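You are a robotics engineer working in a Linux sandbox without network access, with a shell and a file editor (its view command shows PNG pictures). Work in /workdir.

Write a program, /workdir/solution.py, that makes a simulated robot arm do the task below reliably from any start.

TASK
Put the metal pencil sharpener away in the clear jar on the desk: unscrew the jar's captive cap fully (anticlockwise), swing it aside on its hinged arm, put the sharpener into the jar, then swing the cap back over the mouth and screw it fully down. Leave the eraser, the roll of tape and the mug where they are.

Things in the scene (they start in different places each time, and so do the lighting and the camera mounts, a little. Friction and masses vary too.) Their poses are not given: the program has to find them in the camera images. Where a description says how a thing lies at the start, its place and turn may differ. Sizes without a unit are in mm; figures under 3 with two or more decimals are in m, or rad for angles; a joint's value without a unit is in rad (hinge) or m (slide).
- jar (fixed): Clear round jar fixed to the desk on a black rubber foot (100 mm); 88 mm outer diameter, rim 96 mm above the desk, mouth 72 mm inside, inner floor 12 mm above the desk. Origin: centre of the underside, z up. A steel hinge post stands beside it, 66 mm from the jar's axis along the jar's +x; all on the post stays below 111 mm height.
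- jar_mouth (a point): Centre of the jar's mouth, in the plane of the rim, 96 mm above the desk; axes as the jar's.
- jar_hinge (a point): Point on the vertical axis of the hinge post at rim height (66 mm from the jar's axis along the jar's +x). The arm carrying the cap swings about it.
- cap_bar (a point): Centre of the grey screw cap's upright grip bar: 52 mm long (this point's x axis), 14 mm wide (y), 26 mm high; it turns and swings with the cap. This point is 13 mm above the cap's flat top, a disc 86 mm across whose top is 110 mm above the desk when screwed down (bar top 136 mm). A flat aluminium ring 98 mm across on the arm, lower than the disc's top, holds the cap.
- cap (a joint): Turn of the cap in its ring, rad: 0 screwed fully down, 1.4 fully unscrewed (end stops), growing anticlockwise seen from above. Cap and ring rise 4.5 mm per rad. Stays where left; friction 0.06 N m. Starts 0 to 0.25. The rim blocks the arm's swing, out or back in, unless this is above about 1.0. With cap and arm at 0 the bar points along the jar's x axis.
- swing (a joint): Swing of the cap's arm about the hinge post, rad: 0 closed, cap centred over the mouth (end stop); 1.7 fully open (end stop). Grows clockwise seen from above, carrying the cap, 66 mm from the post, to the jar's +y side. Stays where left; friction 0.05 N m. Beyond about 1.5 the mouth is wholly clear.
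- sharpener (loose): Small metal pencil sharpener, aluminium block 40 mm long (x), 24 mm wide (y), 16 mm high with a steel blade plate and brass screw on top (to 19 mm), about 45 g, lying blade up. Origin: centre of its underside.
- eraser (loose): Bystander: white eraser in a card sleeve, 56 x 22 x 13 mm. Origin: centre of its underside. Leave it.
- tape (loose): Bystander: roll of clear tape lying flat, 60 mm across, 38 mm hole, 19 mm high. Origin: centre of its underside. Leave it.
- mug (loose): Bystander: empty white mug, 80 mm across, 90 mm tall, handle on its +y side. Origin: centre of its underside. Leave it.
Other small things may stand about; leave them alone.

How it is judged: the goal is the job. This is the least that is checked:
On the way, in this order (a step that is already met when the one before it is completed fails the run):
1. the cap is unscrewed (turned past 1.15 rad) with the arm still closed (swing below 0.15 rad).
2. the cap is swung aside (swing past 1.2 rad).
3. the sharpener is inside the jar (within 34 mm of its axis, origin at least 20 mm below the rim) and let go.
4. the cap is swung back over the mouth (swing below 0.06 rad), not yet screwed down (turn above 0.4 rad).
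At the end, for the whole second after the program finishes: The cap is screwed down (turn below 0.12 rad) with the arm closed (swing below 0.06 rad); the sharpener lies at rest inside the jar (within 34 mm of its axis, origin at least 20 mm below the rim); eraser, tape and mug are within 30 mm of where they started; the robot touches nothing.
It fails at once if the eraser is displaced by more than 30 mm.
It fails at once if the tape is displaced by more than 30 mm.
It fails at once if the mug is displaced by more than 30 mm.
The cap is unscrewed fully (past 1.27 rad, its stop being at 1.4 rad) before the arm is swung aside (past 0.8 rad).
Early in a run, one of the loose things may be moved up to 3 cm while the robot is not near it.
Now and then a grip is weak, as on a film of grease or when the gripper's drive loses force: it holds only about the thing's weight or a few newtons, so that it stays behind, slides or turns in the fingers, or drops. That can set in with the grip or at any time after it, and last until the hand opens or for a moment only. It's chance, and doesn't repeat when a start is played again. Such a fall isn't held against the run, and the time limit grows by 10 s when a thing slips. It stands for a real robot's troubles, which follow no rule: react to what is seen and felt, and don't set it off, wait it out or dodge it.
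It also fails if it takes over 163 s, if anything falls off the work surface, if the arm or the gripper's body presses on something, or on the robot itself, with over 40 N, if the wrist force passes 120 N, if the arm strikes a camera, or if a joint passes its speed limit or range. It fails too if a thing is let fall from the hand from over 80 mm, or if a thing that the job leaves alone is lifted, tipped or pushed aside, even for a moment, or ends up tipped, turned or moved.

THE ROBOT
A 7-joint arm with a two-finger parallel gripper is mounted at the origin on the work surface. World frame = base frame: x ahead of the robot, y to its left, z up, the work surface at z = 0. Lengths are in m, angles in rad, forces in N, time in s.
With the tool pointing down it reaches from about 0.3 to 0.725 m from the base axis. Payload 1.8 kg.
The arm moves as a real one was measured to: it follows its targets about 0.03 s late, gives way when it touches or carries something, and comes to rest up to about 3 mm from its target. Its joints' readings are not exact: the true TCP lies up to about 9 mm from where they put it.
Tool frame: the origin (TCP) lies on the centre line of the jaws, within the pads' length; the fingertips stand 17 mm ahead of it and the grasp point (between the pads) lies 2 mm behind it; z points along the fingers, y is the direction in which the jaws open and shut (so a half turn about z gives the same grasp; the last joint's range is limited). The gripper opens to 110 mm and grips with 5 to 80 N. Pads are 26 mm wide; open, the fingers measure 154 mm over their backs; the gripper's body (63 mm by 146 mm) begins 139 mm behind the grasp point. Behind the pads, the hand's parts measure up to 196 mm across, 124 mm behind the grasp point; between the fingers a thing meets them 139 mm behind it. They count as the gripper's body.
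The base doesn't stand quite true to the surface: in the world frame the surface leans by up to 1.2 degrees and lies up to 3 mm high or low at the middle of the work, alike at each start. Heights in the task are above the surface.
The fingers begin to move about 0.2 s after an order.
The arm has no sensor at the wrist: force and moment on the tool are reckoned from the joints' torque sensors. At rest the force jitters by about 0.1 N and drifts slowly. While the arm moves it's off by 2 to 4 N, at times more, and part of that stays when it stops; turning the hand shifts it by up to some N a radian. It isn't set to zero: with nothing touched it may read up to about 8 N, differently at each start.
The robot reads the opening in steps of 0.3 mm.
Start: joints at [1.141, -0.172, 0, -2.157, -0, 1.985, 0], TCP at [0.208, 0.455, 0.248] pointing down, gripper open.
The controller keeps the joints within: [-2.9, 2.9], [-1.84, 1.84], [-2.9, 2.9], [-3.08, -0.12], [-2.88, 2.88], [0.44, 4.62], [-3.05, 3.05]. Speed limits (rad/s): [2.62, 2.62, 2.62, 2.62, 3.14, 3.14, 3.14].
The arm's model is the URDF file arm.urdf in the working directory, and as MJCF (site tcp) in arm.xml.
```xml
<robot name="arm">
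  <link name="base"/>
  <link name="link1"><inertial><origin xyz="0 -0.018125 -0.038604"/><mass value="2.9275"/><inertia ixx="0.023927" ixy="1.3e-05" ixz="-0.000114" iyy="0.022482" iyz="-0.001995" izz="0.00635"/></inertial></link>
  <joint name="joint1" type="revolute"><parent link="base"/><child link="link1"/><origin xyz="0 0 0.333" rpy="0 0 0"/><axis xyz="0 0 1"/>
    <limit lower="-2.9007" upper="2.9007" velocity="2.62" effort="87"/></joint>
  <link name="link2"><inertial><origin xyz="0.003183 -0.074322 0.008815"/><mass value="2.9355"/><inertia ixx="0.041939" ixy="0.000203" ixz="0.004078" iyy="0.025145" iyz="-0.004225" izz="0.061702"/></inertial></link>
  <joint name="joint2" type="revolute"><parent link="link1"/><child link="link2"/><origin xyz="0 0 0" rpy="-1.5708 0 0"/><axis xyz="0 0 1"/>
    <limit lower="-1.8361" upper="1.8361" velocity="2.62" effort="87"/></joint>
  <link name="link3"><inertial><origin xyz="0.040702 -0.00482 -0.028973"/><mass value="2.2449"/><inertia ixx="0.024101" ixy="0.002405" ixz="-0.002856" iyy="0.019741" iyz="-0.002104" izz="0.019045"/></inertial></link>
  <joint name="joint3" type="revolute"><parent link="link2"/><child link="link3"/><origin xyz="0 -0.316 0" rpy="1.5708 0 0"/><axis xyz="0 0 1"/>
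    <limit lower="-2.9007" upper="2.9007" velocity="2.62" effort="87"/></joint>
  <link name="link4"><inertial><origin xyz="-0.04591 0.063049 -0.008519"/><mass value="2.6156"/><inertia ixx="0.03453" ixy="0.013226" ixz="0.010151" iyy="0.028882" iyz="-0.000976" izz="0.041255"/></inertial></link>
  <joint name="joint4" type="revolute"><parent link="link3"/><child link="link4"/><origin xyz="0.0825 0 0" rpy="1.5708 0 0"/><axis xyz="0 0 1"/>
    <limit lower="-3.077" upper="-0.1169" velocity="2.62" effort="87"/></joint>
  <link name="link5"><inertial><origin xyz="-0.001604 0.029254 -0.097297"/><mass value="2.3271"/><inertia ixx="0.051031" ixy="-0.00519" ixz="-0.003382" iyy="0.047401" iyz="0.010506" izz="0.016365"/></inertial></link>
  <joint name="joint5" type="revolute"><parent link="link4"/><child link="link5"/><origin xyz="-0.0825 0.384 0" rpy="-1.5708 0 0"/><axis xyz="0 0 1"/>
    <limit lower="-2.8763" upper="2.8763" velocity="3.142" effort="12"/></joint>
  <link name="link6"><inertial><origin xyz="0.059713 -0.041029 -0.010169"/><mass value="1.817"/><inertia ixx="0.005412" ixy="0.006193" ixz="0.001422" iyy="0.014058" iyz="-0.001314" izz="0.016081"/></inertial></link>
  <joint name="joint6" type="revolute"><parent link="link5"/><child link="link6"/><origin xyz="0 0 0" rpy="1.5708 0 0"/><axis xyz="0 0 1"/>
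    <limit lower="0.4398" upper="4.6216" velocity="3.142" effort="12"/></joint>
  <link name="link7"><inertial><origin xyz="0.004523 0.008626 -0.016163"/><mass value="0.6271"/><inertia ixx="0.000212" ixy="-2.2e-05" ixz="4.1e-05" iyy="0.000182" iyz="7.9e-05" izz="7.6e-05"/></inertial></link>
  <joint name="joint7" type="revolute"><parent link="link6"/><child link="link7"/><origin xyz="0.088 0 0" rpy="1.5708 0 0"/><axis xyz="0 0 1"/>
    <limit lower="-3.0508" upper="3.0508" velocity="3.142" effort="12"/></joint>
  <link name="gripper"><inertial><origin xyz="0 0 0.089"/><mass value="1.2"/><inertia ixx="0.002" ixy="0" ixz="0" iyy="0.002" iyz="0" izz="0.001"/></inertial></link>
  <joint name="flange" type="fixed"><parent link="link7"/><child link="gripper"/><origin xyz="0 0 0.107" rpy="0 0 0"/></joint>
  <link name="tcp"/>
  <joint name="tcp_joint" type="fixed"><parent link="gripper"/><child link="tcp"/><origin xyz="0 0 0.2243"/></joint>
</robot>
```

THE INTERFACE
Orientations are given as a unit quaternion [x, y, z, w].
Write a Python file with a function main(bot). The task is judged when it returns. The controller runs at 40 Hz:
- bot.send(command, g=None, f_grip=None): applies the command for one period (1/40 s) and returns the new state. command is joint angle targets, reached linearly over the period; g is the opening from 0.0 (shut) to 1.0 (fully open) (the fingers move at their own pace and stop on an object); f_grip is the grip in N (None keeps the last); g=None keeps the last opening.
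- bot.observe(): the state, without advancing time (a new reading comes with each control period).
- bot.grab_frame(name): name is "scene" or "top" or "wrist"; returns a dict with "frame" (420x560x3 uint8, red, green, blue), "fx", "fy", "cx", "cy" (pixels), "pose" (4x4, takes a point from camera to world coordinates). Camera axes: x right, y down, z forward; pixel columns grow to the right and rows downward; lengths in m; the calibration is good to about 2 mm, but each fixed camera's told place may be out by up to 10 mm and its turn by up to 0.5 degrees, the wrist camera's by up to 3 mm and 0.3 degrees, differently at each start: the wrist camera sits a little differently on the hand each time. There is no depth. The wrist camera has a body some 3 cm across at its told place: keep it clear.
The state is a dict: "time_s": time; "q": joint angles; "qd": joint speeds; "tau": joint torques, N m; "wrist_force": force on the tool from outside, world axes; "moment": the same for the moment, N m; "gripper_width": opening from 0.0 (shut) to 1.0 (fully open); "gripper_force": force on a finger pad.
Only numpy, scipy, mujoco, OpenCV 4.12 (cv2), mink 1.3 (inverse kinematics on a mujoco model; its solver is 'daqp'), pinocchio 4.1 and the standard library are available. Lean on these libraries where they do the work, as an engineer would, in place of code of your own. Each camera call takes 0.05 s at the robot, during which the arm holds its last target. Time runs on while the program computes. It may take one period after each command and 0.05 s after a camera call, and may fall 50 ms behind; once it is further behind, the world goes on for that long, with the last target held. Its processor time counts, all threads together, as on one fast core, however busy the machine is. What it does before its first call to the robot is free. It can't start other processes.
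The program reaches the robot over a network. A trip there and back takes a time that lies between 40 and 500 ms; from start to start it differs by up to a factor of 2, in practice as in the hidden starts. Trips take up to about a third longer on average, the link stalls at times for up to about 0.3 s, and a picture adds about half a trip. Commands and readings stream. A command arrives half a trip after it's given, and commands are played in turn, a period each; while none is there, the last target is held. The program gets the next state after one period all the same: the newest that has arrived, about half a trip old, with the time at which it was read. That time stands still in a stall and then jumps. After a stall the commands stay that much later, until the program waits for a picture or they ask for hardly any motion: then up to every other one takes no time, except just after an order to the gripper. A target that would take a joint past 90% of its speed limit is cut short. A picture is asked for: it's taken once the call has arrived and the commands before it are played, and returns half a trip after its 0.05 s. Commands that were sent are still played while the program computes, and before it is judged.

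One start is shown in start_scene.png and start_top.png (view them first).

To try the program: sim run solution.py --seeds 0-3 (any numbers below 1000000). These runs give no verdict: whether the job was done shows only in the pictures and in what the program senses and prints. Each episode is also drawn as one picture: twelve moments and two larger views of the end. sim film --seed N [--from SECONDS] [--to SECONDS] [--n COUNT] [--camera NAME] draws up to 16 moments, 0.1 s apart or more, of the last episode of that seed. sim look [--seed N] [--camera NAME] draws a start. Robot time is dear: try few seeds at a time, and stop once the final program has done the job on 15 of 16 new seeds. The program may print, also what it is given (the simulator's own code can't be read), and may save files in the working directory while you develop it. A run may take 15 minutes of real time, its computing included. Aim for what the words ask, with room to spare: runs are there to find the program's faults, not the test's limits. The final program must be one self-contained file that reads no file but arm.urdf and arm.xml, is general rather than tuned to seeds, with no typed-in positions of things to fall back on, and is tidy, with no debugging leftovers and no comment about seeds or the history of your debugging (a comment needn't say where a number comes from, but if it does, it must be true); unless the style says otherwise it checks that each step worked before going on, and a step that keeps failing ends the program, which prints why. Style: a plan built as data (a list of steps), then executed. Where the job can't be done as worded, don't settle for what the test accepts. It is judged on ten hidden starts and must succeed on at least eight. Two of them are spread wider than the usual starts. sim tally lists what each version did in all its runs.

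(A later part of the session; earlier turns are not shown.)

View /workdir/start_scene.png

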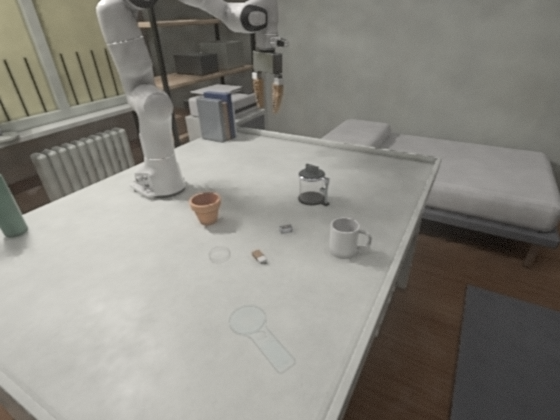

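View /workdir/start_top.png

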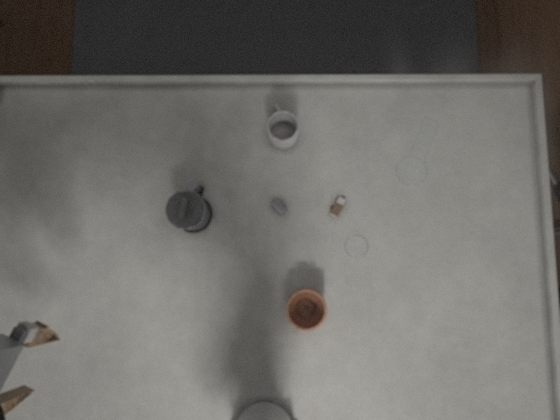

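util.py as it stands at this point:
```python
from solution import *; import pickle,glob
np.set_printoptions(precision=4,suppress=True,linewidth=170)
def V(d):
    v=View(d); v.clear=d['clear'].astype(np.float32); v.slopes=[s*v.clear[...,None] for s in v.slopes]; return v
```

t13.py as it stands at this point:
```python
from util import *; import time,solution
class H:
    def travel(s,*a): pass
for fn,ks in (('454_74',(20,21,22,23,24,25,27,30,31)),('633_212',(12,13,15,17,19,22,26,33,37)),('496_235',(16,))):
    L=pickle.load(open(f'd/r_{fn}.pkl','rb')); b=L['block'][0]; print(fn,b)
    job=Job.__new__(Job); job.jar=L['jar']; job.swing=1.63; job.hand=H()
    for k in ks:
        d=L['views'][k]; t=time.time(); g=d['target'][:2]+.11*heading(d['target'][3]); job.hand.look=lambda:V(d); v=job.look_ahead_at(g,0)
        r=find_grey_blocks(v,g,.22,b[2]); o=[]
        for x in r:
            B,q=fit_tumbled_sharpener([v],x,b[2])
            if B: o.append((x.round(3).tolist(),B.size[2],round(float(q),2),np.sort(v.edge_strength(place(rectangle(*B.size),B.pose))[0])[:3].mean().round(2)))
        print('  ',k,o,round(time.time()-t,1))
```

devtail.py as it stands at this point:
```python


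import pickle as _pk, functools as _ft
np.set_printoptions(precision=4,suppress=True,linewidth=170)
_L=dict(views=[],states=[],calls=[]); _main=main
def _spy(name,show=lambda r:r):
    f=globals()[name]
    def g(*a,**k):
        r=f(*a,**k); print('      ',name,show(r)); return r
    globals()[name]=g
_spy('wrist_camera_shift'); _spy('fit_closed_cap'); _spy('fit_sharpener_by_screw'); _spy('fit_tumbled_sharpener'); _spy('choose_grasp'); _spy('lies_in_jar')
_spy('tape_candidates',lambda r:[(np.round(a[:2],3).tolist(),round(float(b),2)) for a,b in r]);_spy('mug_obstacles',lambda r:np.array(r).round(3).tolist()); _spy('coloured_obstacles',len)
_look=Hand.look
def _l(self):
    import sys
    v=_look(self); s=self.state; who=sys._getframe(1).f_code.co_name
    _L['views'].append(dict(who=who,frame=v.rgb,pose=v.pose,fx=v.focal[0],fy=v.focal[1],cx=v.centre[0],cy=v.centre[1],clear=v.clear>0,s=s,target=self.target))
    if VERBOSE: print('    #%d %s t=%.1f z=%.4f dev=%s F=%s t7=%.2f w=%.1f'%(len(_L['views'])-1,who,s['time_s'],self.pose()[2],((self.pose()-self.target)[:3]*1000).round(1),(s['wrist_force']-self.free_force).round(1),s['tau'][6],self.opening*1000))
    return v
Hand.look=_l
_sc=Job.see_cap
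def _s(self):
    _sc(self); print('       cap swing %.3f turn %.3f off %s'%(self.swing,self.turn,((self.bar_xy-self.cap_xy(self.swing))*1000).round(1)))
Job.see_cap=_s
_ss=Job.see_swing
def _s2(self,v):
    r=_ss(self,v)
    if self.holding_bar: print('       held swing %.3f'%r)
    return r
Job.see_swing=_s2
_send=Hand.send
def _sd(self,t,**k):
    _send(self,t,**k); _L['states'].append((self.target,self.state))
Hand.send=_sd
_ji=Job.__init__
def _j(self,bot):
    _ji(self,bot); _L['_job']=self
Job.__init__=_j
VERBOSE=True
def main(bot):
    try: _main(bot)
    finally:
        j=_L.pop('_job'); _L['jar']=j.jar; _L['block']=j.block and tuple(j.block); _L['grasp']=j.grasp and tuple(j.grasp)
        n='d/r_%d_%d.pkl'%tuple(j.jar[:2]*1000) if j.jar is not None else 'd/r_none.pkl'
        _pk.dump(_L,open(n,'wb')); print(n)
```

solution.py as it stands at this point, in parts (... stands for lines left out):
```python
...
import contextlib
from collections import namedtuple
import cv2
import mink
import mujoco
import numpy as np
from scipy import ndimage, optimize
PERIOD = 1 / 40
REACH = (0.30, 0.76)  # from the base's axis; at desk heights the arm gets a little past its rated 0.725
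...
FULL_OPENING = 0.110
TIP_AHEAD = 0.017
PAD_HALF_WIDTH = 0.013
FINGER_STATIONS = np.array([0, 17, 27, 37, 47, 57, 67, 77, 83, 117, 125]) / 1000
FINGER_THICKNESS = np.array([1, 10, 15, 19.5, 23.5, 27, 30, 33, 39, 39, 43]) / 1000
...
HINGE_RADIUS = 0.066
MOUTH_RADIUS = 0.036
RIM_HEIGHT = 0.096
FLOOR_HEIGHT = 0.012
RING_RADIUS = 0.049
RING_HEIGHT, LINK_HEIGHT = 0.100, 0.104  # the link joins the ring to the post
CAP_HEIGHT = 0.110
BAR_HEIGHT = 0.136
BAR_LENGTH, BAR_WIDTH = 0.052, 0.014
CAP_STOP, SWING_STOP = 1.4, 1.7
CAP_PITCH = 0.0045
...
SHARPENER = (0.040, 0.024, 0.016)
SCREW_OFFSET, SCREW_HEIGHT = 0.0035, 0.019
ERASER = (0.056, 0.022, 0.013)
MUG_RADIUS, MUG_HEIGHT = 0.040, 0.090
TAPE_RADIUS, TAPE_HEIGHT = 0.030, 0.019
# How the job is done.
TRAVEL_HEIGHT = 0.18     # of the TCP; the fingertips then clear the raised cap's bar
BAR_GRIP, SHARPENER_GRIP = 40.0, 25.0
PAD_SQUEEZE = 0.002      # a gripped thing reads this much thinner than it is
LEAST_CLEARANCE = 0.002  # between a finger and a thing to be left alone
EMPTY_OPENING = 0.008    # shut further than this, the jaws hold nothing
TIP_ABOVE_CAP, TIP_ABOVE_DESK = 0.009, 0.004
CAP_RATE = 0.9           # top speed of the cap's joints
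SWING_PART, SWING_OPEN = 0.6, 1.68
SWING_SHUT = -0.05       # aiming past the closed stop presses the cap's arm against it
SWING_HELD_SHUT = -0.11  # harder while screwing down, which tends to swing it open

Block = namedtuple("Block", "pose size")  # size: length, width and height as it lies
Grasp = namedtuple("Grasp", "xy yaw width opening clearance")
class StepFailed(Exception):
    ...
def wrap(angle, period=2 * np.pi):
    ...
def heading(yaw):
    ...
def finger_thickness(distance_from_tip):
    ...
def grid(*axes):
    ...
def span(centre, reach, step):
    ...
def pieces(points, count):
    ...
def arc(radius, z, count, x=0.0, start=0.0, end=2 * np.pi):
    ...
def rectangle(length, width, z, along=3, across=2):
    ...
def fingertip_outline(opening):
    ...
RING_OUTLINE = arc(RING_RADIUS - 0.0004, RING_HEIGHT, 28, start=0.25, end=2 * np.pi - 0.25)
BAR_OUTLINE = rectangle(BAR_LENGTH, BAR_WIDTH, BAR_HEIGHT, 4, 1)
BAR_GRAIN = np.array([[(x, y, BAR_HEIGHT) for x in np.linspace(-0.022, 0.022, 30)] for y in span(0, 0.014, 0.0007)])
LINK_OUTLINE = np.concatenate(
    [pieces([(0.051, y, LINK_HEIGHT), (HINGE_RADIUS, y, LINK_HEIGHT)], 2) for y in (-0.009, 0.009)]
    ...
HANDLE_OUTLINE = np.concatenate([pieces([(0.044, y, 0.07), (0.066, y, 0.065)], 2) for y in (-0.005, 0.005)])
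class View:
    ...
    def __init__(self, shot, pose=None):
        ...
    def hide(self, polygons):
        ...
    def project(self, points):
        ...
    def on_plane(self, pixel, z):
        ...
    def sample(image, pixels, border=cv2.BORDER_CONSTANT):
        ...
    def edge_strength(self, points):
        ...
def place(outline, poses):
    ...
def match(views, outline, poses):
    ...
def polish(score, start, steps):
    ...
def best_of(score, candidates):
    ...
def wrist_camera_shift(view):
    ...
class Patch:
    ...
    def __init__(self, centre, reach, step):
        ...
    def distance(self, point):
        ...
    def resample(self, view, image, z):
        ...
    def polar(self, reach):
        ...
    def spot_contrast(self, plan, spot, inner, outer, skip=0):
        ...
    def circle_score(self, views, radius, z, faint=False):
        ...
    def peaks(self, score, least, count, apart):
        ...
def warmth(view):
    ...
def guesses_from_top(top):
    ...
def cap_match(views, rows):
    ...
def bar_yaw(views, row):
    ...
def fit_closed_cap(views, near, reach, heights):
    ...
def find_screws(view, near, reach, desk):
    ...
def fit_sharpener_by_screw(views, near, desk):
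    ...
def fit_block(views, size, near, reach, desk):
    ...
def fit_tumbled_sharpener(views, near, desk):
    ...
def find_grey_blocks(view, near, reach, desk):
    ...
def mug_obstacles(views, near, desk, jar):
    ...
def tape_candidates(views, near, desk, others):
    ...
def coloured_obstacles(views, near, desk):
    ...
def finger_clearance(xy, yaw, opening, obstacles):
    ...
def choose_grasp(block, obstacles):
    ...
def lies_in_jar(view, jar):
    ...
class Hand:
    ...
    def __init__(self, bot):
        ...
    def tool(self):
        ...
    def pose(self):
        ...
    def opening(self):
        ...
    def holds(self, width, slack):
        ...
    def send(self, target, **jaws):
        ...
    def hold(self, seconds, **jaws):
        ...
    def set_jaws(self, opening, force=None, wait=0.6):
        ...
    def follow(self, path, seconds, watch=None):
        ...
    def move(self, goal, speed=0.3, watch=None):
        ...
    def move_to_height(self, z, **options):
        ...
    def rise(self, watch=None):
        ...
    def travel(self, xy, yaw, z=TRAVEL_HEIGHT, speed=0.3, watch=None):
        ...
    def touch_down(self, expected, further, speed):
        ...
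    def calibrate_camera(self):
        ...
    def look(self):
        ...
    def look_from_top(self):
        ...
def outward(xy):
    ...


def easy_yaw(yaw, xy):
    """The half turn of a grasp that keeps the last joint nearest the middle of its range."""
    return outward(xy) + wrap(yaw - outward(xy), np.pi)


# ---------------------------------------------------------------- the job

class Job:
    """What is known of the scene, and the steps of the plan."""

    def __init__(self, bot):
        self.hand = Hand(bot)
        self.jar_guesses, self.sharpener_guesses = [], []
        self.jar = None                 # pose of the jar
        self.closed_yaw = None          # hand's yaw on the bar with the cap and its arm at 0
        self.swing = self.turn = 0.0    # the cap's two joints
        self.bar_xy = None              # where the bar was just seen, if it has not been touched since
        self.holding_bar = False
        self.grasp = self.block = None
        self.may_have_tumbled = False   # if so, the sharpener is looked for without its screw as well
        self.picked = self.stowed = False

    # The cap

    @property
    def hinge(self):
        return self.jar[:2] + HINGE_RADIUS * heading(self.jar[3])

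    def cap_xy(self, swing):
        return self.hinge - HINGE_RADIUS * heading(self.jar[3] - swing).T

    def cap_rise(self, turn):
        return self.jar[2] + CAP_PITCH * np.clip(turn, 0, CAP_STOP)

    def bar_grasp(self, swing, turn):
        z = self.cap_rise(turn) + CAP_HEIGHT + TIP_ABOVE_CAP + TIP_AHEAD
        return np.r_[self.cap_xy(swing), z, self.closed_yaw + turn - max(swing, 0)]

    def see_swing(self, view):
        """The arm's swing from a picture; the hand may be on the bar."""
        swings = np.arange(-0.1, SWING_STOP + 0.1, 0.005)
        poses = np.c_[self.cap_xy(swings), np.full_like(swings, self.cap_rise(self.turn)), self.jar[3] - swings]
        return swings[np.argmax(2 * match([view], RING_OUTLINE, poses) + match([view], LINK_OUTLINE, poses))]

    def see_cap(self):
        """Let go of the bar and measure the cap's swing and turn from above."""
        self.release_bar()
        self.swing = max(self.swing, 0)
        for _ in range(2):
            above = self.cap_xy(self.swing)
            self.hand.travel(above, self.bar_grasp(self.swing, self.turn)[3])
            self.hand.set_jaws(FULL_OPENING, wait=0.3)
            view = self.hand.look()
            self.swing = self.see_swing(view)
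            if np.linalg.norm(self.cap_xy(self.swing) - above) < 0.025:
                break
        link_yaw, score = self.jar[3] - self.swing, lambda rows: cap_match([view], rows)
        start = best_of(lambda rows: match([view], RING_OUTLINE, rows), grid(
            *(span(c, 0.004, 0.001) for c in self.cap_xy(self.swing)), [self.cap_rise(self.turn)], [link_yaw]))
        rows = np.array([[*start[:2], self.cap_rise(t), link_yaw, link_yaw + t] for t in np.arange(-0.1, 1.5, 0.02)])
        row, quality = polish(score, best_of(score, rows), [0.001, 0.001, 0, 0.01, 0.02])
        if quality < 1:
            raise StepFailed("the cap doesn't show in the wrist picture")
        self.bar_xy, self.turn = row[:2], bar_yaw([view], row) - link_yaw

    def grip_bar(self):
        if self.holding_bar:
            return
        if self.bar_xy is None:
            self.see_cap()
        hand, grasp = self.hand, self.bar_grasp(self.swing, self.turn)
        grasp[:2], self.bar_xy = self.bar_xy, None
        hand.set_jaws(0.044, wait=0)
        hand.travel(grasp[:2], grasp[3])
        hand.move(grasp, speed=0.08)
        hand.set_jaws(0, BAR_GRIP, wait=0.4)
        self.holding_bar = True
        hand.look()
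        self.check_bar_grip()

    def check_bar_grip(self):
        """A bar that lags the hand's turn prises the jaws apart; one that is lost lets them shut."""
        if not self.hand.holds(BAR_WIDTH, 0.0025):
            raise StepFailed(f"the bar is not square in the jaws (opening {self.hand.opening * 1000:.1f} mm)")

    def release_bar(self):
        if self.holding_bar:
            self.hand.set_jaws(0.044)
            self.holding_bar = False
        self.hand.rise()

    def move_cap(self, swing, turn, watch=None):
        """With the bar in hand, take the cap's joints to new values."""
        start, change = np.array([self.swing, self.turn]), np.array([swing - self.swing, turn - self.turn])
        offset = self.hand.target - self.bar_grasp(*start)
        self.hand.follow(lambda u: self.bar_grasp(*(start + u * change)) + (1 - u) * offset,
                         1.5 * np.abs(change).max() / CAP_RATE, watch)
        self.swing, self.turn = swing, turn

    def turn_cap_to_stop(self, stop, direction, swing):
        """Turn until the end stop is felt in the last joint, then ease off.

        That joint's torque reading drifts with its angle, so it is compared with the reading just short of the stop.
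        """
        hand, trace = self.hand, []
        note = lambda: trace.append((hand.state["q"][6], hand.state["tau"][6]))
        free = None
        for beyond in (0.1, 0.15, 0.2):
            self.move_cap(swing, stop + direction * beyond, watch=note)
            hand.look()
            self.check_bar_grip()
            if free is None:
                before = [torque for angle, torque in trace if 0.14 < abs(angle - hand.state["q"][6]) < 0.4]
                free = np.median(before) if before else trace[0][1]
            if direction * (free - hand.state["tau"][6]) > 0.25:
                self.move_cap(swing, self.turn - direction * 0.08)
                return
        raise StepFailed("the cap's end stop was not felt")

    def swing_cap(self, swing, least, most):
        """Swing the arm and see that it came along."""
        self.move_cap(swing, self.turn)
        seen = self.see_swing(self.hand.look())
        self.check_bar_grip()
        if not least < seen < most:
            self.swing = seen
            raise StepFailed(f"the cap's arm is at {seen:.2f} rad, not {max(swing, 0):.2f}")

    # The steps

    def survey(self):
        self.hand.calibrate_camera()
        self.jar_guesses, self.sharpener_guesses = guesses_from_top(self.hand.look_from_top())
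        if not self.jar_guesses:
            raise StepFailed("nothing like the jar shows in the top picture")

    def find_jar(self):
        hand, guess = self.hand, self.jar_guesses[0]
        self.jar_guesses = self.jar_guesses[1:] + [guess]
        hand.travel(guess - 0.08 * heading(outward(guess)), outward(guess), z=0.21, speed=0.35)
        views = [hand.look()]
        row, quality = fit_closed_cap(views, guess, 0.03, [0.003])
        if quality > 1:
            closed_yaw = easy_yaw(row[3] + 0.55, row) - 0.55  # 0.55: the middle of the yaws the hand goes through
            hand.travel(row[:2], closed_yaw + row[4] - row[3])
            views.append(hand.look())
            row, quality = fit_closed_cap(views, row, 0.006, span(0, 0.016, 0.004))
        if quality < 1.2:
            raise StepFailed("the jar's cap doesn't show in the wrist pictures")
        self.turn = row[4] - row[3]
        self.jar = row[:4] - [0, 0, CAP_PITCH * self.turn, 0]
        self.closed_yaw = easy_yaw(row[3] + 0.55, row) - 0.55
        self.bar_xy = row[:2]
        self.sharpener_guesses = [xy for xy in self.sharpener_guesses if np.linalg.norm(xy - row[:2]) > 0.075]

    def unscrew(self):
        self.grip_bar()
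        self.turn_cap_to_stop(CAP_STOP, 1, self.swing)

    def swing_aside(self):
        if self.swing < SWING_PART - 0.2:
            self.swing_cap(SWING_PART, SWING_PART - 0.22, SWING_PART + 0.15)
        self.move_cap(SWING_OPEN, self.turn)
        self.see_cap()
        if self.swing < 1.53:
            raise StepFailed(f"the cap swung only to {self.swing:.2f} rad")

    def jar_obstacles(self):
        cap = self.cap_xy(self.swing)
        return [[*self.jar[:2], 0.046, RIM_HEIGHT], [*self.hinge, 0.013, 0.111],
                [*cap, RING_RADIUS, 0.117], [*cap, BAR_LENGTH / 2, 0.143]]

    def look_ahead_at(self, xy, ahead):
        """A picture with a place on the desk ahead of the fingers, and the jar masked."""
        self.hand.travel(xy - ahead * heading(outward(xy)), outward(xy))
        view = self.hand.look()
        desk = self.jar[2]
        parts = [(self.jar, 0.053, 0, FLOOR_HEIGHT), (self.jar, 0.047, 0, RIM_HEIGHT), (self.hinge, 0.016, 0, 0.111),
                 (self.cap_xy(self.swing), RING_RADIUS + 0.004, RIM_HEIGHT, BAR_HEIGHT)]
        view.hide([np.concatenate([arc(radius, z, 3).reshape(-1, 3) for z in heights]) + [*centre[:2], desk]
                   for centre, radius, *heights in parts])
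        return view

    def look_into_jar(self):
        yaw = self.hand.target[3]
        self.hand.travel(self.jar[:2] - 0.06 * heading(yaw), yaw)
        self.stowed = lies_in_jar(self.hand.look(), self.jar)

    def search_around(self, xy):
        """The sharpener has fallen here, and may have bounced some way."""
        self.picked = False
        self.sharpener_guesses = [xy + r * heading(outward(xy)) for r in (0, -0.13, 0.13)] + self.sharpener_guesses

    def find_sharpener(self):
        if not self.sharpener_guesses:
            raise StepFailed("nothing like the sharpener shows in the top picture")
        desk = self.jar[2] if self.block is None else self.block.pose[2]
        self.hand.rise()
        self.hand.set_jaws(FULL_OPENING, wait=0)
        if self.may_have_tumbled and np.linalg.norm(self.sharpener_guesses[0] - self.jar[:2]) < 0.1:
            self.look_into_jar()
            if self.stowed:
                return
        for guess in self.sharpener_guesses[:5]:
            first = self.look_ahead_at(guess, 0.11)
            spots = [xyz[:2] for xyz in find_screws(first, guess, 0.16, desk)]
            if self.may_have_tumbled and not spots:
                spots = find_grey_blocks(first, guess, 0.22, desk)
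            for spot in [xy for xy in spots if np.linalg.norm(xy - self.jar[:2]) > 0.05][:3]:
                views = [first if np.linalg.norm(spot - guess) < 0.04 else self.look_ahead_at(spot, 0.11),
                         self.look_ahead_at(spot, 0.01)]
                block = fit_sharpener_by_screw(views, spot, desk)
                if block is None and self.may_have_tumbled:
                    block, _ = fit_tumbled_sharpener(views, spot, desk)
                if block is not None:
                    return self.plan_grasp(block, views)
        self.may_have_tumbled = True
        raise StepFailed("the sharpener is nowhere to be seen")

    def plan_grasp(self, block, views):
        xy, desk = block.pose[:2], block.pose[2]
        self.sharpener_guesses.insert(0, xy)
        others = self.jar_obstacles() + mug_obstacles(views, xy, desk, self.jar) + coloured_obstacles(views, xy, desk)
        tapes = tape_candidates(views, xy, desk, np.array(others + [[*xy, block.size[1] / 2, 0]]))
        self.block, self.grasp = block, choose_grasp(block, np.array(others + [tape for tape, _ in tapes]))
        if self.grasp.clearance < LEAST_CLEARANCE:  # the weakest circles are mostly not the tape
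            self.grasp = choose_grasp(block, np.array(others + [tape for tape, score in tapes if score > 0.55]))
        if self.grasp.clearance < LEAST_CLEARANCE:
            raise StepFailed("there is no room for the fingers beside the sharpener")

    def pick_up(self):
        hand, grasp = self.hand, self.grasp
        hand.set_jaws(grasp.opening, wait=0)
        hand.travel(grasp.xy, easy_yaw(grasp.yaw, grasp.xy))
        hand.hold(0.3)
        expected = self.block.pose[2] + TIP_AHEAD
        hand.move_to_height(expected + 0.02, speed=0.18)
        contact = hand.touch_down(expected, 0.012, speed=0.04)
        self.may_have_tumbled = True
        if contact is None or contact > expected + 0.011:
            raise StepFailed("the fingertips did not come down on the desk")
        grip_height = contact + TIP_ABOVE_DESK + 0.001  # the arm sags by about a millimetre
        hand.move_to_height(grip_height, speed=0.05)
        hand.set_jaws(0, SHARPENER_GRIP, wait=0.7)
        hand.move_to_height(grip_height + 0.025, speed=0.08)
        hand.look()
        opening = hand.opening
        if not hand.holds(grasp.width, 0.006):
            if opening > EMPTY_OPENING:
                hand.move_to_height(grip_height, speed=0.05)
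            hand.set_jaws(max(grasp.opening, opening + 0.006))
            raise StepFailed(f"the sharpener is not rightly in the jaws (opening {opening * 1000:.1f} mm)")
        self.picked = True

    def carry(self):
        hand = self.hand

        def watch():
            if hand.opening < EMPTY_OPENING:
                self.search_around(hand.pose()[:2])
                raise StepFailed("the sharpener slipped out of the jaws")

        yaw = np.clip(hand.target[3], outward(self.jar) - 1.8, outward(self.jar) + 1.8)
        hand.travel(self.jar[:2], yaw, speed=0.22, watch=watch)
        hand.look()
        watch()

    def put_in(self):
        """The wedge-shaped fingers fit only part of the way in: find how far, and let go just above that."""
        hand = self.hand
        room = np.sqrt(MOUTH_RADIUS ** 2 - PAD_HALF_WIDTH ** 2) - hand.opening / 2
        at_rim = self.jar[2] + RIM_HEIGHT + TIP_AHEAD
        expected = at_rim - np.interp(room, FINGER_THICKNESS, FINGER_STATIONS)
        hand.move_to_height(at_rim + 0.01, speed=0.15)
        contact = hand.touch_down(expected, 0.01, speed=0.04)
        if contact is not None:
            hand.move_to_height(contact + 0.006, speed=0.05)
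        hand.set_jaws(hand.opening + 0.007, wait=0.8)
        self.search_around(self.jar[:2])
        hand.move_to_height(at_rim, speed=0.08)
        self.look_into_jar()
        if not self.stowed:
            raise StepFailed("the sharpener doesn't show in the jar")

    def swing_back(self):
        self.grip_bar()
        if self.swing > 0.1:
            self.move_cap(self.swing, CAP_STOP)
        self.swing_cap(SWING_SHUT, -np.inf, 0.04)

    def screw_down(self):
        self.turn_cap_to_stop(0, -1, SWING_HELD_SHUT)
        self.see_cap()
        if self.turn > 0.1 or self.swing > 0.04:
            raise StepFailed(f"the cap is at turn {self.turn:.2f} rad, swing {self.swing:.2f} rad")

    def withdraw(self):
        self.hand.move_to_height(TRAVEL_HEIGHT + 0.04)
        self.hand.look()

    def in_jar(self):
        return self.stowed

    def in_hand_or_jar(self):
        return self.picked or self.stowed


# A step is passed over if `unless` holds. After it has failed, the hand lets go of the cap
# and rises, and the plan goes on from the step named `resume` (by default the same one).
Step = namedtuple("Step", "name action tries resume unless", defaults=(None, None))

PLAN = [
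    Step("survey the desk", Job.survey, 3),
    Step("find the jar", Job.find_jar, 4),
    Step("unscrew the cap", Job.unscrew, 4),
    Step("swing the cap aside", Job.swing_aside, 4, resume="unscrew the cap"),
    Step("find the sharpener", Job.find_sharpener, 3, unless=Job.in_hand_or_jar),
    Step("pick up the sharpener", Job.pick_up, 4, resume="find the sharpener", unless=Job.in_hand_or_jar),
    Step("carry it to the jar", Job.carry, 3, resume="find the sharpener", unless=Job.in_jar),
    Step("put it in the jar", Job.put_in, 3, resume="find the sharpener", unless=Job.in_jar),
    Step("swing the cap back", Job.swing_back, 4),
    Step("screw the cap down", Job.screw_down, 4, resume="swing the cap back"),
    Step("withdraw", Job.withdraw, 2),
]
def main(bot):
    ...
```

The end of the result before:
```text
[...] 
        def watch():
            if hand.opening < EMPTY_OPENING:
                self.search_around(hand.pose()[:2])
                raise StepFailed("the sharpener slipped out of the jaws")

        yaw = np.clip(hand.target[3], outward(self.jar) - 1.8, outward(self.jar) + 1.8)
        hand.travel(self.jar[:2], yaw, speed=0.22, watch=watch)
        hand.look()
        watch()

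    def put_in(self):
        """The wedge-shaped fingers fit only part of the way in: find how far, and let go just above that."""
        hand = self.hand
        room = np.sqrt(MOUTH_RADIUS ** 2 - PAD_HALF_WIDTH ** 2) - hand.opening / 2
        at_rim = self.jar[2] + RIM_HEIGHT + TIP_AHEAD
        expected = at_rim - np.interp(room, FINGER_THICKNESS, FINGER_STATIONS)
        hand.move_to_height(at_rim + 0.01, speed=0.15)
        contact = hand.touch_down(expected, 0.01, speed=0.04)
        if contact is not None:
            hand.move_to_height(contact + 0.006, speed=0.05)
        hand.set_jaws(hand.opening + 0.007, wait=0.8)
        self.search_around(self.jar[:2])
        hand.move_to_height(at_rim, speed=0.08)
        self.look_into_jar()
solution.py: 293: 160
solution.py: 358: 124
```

```bash
cd /workdir; sed -n '293p;358p' solution.py; cat > t14.py <<'E'
from util import *
for fn,k,c in (('633_212',38,(.712,-.044)),('454_74',31,(.31,-.11)),('454_74',31,(.38,-.08))):
    L=pickle.load(open(f'd/r_{fn}.pkl','rb')); print(fit_closed_cap([V(L['views'][k])],c,.03,[.003]))
E
python t14.py; sed -n '/^def guesses_from_top/,/^def cap_match/p' solution.py
```

```text
    black = ndimage.maximum_filter(plan(dark - 3 * cv2.dilate(np.maximum(warmth(top), 0), np.ones((7, 7))), z), 41)  # the rubber foot is darker than any shadow
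    poses = np.c_[fit.x[:2] - SCREW_OFFSET * heading(yaws + np.pi / 2).T, np.full_like(yaws, fit.x[2] - SCREW_HEIGHT), yaws]
(array([ 0.7167, -0.028 ,  0.003 ,  0.8209,  0.9452]), np.float64(0.819772481918335))
(array([ 0.3111, -0.1004,  0.003 ,  0.6719,  0.953 ]), np.float64(1.1542866230010986))
(array([ 0.3498, -0.0802,  0.003 , -2.0667, -1.4818]), np.float64(0.8904170989990234))
def guesses_from_top(top):
    """Likely places of the jar and of the sharpener in the top picture, each list best first."""
    patch = Patch((0.25, 0), 0.54, 0.003)
    radius = patch.distance(np.zeros(2))
    in_reach = (radius > REACH[0] - 0.03) & (radius < REACH[1] + 0.01)
    dark = -top.log.mean(-1)
    warm = np.maximum(cv2.GaussianBlur(warmth(top), (0, 0), 6), 0)
    detail = np.abs(cv2.GaussianBlur(dark, (0, 0), 1) - cv2.GaussianBlur(dark, (0, 0), 3))

    plan = lambda image, z: patch.resample(top, image, z)[0]
    usable = lambda z: patch.resample(top, dark, z)[1] & in_reach
    z = RING_HEIGHT
    black = ndimage.maximum_filter(plan(dark - 3 * cv2.dilate(np.maximum(warmth(top), 0), np.ones((7, 7))), z), 41)  # the rubber foot is darker than any shadow
    jar = (patch.spot_contrast(plan(dark, z), 0.04, 0.062, 0.076, skip=2) + patch.circle_score([top], RING_RADIUS, z)
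           + 0.6 * (black - cv2.blur(plan(dark, z), (61, 61))) - 5 * plan(warm, z))
    z = SHARPENER[2]
    sharpener = (patch.spot_contrast(plan(dark, z), 0.016, 0.028, 0.036, skip=2)
                 + 5 * patch.spot_contrast(plan(detail, z), 0.02, 0.04, 0.052, skip=1) - 5 * plan(warm, z))
    return ([xy for xy, _ in patch.peaks(jar * usable(RING_HEIGHT), 0.3, 3, 0.05)],
            [xy for xy, _ in patch.peaks(sharpener * usable(z), 0.03, 8, 0.03)])


def cap_match(views, rows):
```

```bash
cd /workdir; python - <<'E'
exec(open('ed.py').read())
rep("""    black = ndimage.maximum_filter(plan(dark - 3 * cv2.dilate(np.maximum(warmth(top), 0), np.ones((7, 7))), z), 41)  # the rubber foot is darker than any shadow
""","""    dark_and_grey = dark - 3 * cv2.dilate(np.maximum(warmth(top), 0), np.ones((7, 7)))
    black = ndimage.maximum_filter(plan(dark_and_grey, z), 41)  # the rubber foot is darker than any shadow
""")
rep("""    poses = np.c_[fit.x[:2] - SCREW_OFFSET * heading(yaws + np.pi / 2).T, np.full_like(yaws, fit.x[2] - SCREW_HEIGHT), yaws]
""","""    centres = fit.x[:2] - SCREW_OFFSET * heading(yaws + np.pi / 2).T
    poses = np.c_[centres, np.full_like(yaws, fit.x[2] - SCREW_HEIGHT), yaws]
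""")
between("        if quality > 1:\n            closed_yaw","        self.bar_xy = row[:2]\n        self.sharp",'''        if quality > CAP_MATCH:
            hand.travel(row[:2], yaw_on_closed_cap(row) + row[4] - row[3])
            views.append(hand.look())
            row, quality = fit_closed_cap(views, row, 0.006, span(0, 0.016, 0.004))
        if quality <= CAP_MATCH:
            raise StepFailed("the jar's cap doesn't show in the wrist pictures")
        self.turn = row[4] - row[3]
        self.jar = row[:4] - [0, 0, CAP_PITCH * self.turn, 0]
        self.closed_yaw = yaw_on_closed_cap(row)
''')
rep("""# ---------------------------------------------------------------- the job
""",'''def yaw_on_closed_cap(jar):
    """The hand's yaw on the bar of the shut cap, leaving the last joint room for the turn and the swing."""
    middle = CAP_STOP - SWING_STOP / 2
    return easy_yaw(jar[3] + middle, jar) - middle


# ---------------------------------------------------------------- the job
''')
rep("CAP_RATE = 0.9 ","CAP_MATCH = 1.35         # other round things match the cap's outline less well than this\nCAP_RATE = 0.9 ")
rep("""        if not self.sharpener_guesses:
            raise StepFailed("nothing like the sharpener shows in the top picture")
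""","")
rep("for guess in self.sharpener_guesses[:5]:","for guess in self.sharpener_guesses[:6]:")
rep("""        self.may_have_tumbled = True
        raise StepFailed("the sharpener is nowhere""","""        self.may_have_tumbled = True
        self.sharpener_guesses = [r * heading(a) for r, a in grid(np.linspace(*REACH, 4)[1:3], span(0, 0.6, 0.6))]
        raise StepFailed("the sharpener is nowhere""")
rep('''    def find_sharpener(self):
''','''    def find_sharpener(self):
        """Look at each guessed place in turn; if it is at none, the next try sweeps the whole reach."""
''')
between("    def withdraw(","    def in_jar",'''    def withdraw(self):
        self.hand.move_to_height(TRAVEL_HEIGHT + 0.04)
        self.hand.look()
        if self.hand.pose()[2] < TRAVEL_HEIGHT:
            raise StepFailed("the hand is not clear of the jar")

''')
rep('Job.find_sharpener, 3,','Job.find_sharpener, 3,')
rep("""        link_yaw, score = self.jar[3] - self.swing, lambda rows: cap_match([view], rows)
""","""        link_yaw = self.jar[3] - self.swing
        score = lambda rows: cap_match([view], rows)
""")
rep("""        hand.hold(0.3)
        expected""","""        hand.hold(0.3)  # the jaws must have narrowed before they go down
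        expected""")
save()
d=open('devtail.py').read().replace("_spy('fit_tumbled_sharpener'); ",""); open('devtail.py','w').write(d)
E
sed -e '/BAR_GRIP/d' inj2.py > inj3.py; cat >> inj3.py <<'E'
_cg=choose_grasp
def choose_grasp(b,o):
    g=_cg(b,o)
    if _inj['n']==0 and g.clearance>0.02:
        g=g._replace(yaw=g.yaw+0.3,opening=0.024*np.cos(.3)+0.04*np.sin(.3)+0.016); print('INJECT skew')
    return g
E
cat solution.py devtail.py inj3.py > inj.py; rm d/r_*; sim run inj.py --seeds 103,104,106 | grep -v "find_jar t\|withdraw t\|fit_closed\|see_cap t\|grip_bar\|swing_cap t\|turn_cap"
```

```text
seed 103: ran (85.28 s, 0.64 s of it while the program computed)
  peaks (forces smoothed over 0.04 s; joint_speed as a share of its limit): {'wrist_N': 21.52, 'joint_speed': 0.51}
  printed:
           wrist_camera_shift (array([ 0.0001, -0.0027,  0.0004]), np.float64(2.3857388496398926))
       0.0 s  done: survey the desk
       6.7 s  done: find the jar
      13.7 s  done: unscrew the cap
           held swing 0.490
           cap swing 1.630 turn 1.331 off [0.4 2.3]
      20.8 s  done: swing the cap aside
        #6 look_ahead_at t=24.1 z=0.1794 dev=[ 0.2 -0.3 -0.6] F=[-1.1 -0.6 -1.5] t7=0.06 w=110.1
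        #7 look_ahead_at t=26.0 z=0.1794 dev=[-1.4  0.3 -0.6] F=[-2.1 -0.5 -0.3] t7=-0.07 w=110.1
           fit_sharpener_by_screw Block(pose=array([ 0.3595, -0.2283, -0.0009,  0.4135]), size=(0.04, 0.024, 0.016))
           mug_obstacles []
           coloured_obstacles 904
           tape_candidates [([0.448, -0.316], 1.0)]
           choose_grasp Grasp(xy=array([ 0.3595, -0.2283]), yaw=np.float64(0.41351170601890935), width=0.024, opening=np.float64(0.04), clearance=np.float64(0.018733479892591953))
      26.0 s  done: find the sharpener
        #8 touch_down t=30.9 z=0.0179 dev=[-0.4  0.8  6.8] F=[-6.6  2.7 19.5] t7=-0.17 w=40.0
        #9 pick_up t=33.7 z=0.0474 dev=[-1.   1.1 -0.5] F=[-1.1 -0.7 -1.4] t7=-0.12 w=21.9
      33.7 s  done: pick up the sharpener
    INJECT drop
        #10 carry t=38.3 z=0.1793 dev=[ 0.  -0.4 -0.7] F=[-0.7 -0.2 -0.3] t7=0.06 w=0.5
      38.3 s  failed: carry it to the jar: the sharpener slipped out of the jaws
        #11 look_into_jar t=40.1 z=0.1795 dev=[-0.  -0.3 -0.5] F=[ 0.1  0.1 -0.6] t7=0.09 w=110.1
           lies_in_jar False
        #12 look_ahead_at t=41.8 z=0.1795 dev=[-0.   0.9 -0.5] F=[-1.4 -1.3 -1.8] t7=-0.28 w=110.1
        #13 look_ahead_at t=43.7 z=0.1793 dev=[-1.3  0.1 -0.7] F=[-0.2 -2.4 -0. ] t7=0.15 w=110.1
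        #14 look_ahead_at t=46.9 z=0.1795 dev=[-1.  -0.  -0.5] F=[-1.8 -0.5 -0.4] t7=-0.11 w=110.1
           fit_sharpener_by_screw Block(pose=array([ 0.3918, -0.061 , -0.0005, -1.5551]), size=(0.04, 0.024, 0.016))
           mug_obstacles []
           coloured_obstacles 2258
           tape_candidates []
           choose_grasp Grasp(xy=array([ 0.3918, -0.061 ]), yaw=np.float64(0.015731363757796935), width=0.04, opening=np.float64(0.056), clearance=np.float64(0.02051464752341341))
      46.9 s  done: find the sharpener
        #15 touch_down t=51.2 z=0.0182 dev=[-0.9  0.3  6.7] F=[-7.7 -0.6 21. ] t7=-0.30 w=55.9
        #16 pick_up t=54.3 z=0.0477 dev=[-1.5  0.3 -0.5] F=[-0.2 -2.3 -2.2] t7=-0.14 w=37.6
      54.3 s  done: pick up the sharpener
        #17 carry t=57.6 z=0.1788 dev=[-0.1 -0.4 -1.2] F=[-1.1 -0.2 -1.9] t7=-0.11 w=37.4
      57.6 s  done: carry it to the jar
        #18 touch_down t=61.0 z=0.0832 dev=[-0.4 -1.   3. ] F=[-1.2 -5.5  5.5] t7=-0.25 w=38.2
        #19 look_into_jar t=65.1 z=0.1794 dev=[ 0.1  0.1 -0.6] F=[-0.9 -1.3 -0.9] t7=-0.01 w=45.1
           lies_in_jar True
      65.1 s  done: put it in the jar
           held swing -0.015
      73.0 s  done: swing the cap back
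           cap swing -0.015 turn 0.004 off [-0.3  0.5]
      80.2 s  done: screw the cap down
      83.5 s  done: withdraw
    d/r_454_74.pkl
seed 104: ran (85.85 s, 0.73 s of it while the program computed)
  peaks (forces smoothed over 0.04 s; joint_speed as a share of its limit): {'wrist_N': 12.74, 'joint_speed': 0.71}
  printed:
           wrist_camera_shift (array([ 0.0005, -0.0004, -0.0002]), np.float64(2.469265937805176))
       0.0 s  done: survey the desk
       6.7 s  done: find the jar
      13.5 s  done: unscrew the cap
           held swing 0.545
           cap swing 1.635 turn 1.383 off [-1.1 -0.8]
      20.8 s  done: swing the cap aside
        #6 look_ahead_at t=24.9 z=0.1793 dev=[ 0.6  0.3 -0.7] F=[-0.8 -2.1  1.6] t7=0.39 w=110.1
        #7 look_ahead_at t=26.8 z=0.1793 dev=[-1.   0.6 -0.7] F=[ 0.2 -1.3 -0.4] t7=0.31 w=110.1
           fit_sharpener_by_screw Block(pose=array([ 0.4327, -0.2517,  0.0027, -0.6242]), size=(0.04, 0.024, 0.016))
           mug_obstacles []
           coloured_obstacles 88
           tape_candidates [([0.548, -0.244], 1.25)]
           choose_grasp Grasp(xy=array([ 0.4327, -0.2517]), yaw=np.float64(-0.6241505785871905), width=0.024, opening=np.float64(0.04), clearance=np.float64(0.056152094636369776))
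    INJECT skew
      26.8 s  done: find the sharpener
        #8 touch_down t=31.2 z=0.0200 dev=[-0.8  0.4  5.3] F=[-3.8  1.2 13.3] t7=0.09 w=50.8
        #9 pick_up t=34.0 z=0.0493 dev=[-1.2  0.6 -0.7] F=[-0.9 -2.  -0.5] t7=0.25 w=21.9
      34.0 s  done: pick up the sharpener
    INJECT drop
        #10 carry t=40.9 z=0.1794 dev=[-0.3  0.1 -0.6] F=[-1.4  1.2  0.4] t7=0.12 w=0.5
      40.9 s  failed: carry it to the jar: the sharpener slipped out of the jaws
        #11 look_into_jar t=42.6 z=0.1793 dev=[-0.1  0.1 -0.7] F=[-0.9 -0.6 -0.4] t7=0.34 w=110.1
           lies_in_jar False
        #12 look_ahead_at t=44.6 z=0.1796 dev=[-1.2 -1.3 -0.4] F=[-0.6  0.1  0.2] t7=0.10 w=110.1
        #13 look_ahead_at t=46.6 z=0.1793 dev=[-1.  -0.1 -0.7] F=[-0.7 -1.2  0.8] t7=0.25 w=110.1
        #14 look_ahead_at t=48.6 z=0.1791 dev=[-0.8 -0.5 -0.9] F=[ 0.1  0.2 -0.3] t7=0.17 w=110.1
           fit_sharpener_by_screw Block(pose=array([0.5557, 0.0771, 0.0058, 2.9537]), size=(0.04, 0.024, 0.016))
           mug_obstacles [[0.712, -0.041, 0.041, 0.09], [0.7, 0.007, 0.008, 0.078], [0.697, 0.021, 0.008, 0.078]]
           coloured_obstacles 0
           tape_candidates []
           choose_grasp Grasp(xy=array([0.5557, 0.0771]), yaw=np.float64(2.9537046517193604), width=0.024, opening=np.float64(0.04), clearance=np.float64(0.05057256630291711))
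      48.6 s  done: find the sharpener
        #15 touch_down t=52.9 z=0.0230 dev=[-0.8 -0.2  5.2] F=[-2.7 -1.3 10.5] t7=0.29 w=40.0
        #16 pick_up t=55.8 z=0.0522 dev=[-1.1 -0.2 -0.8] F=[-1.3 -1.8 -0.7] t7=0.31 w=21.7
      55.8 s  done: pick up the sharpener
        #17 carry t=59.2 z=0.1785 dev=[ 0.4 -0.  -1.5] F=[-0.8  0.4 -1.3] t7=0.02 w=21.7
      59.2 s  done: carry it to the jar
        #18 touch_down t=63.2 z=0.0756 dev=[-0.9  0.1  3.5] F=[-0.9 -2.6  8.5] t7=0.30 w=21.7
        #19 look_into_jar t=67.3 z=0.1791 dev=[-0.3 -0.3 -0.9] F=[-0.2  0.3  1.8] t7=0.05 w=28.6
           lies_in_jar True
      67.3 s  done: put it in the jar
           held swing 0.005
      74.9 s  done: swing the cap back
           cap swing 0.000 turn -0.002 off [-0.4 -0.6]
      82.2 s  done: screw the cap down
      84.0 s  done: withdraw
    d/r_633_212.pkl
seed 106: ran (86.82 s, 1.32 s of it while the program computed)
  peaks (forces smoothed over 0.04 s; joint_speed as a share of its limit): {'wrist_N': 18.08, 'joint_speed': 0.54}
  printed:
           wrist_camera_shift (array([-0.0012, -0.001 ,  0.0003]), np.float64(2.418008327484131))
       0.0 s  done: survey the desk
       7.2 s  done: find the jar
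      14.2 s  done: unscrew the cap
           held swing 0.490
           cap swing 1.650 turn 1.359 off [-0.6 -1.4]
      21.5 s  done: swing the cap aside
        #6 look_ahead_at t=24.9 z=0.1796 dev=[-1.   1.2 -0.4] F=[ 1.3 -1.9  1.1] t7=0.14 w=110.1
        #7 look_ahead_at t=27.1 z=0.1795 dev=[-0.1 -0.1 -0.5] F=[ 1.2 -2.2 -0.9] t7=0.11 w=110.1
           fit_sharpener_by_screw Block(pose=array([ 0.5048, -0.3115,  0.0055, -1.1621]), size=(0.04, 0.024, 0.016))
           mug_obstacles [[0.361, -0.175, 0.041, 0.09], [0.314, -0.158, 0.008, 0.078], [0.301, -0.153, 0.008, 0.078]]
           coloured_obstacles 0
           tape_candidates [([0.582, -0.214], 1.09)]
           choose_grasp Grasp(xy=array([ 0.5048, -0.3115]), yaw=np.float64(-1.1620670834594906), width=0.024, opening=np.float64(0.04), clearance=np.float64(0.05947731471477542))
    INJECT skew
      27.1 s  done: find the sharpener
        #8 touch_down t=31.5 z=0.0223 dev=[-0.6  0.3  4.8] F=[-0.  -2.2 13.1] t7=0.14 w=50.8
        #9 pick_up t=34.4 z=0.0515 dev=[-0.9  0.5 -0.8] F=[ 1.3 -2.1  2.4] t7=0.07 w=21.7
      34.4 s  done: pick up the sharpener
    INJECT drop
        #10 carry t=39.1 z=0.1799 dev=[-0.4 -0.  -0.1] F=[ 0.8 -2.3  0.8] t7=0.27 w=0.5
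      39.1 s  failed: carry it to the jar: the sharpener slipped out of the jaws
        #11 look_into_jar t=40.8 z=0.1791 dev=[-0.5 -0.2 -0.9] F=[ 1.9 -4.   0.7] t7=0.36 w=110.1
           lies_in_jar False
        #12 look_ahead_at t=43.2 z=0.1794 dev=[-1.  -1.2 -0.6] F=[ 1.5 -1.4  0.9] t7=0.23 w=110.1
        #13 look_ahead_at t=46.0 z=0.1795 dev=[-0.6  0.2 -0.5] F=[ 0.5 -0.9  0.9] t7=0.06 w=110.1
        #14 look_ahead_at t=47.8 z=0.1794 dev=[-1.3  0.4 -0.6] F=[ 1.9 -1.5  1.2] t7=0.07 w=110.1
           fit_sharpener_by_screw None
           mug_obstacles []
           coloured_obstacles 2048
           tape_candidates []
           choose_grasp Grasp(xy=array([ 0.3943, -0.1301]), yaw=np.float64(2.5249799558305743), width=0.04, opening=np.float64(0.056), clearance=np.float64(0.01795593226019136))
      47.8 s  done: find the sharpener
        #15 touch_down t=52.2 z=0.0192 dev=[-0.5  0.2  1.7] F=[-1. -1. 10.] t7=0.12 w=55.9
        #16 touch_down t=54.0 z=0.0185 dev=[-0.6  0.2  6.1] F=[-3.6 -0.2 20.8] t7=0.11 w=55.9
        #17 pick_up t=57.0 z=0.0481 dev=[-1.2  0.5 -0.4] F=[ 2.6 -1.6 -0.2] t7=0.02 w=37.6
      57.0 s  done: pick up the sharpener
        #18 carry t=60.6 z=0.1792 dev=[-0.2 -0.  -0.8] F=[ 1.9 -2.   0.9] t7=-0.00 w=37.6
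      60.6 s  done: carry it to the jar
        #19 touch_down t=64.0 z=0.0871 dev=[-0.8  0.3  6.1] F=[-2.7 -0.6 16.7] t7=-0.01 w=37.6
        #20 look_into_jar t=68.0 z=0.1794 dev=[-0.7  0.1 -0.6] F=[ 0.1 -0.5 -0.5] t7=-0.12 w=44.6
           lies_in_jar True
      68.0 s  done: put it in the jar
           held swing 0.005
      75.8 s  done: swing the cap back
           cap swing 0.030 turn -0.019 off [ 0.4 -0.2]
      83.1 s  done: screw the cap down
      84.9 s  done: withdraw
    d/r_467_28.pkl
seed 103 drawn, picture: /workdir/pics/film_23_103.png
seed 104 drawn, picture: /workdir/pics/film_23_104.png
seed 106 drawn, picture: /workdir/pics/film_23_106.png
3 run
```

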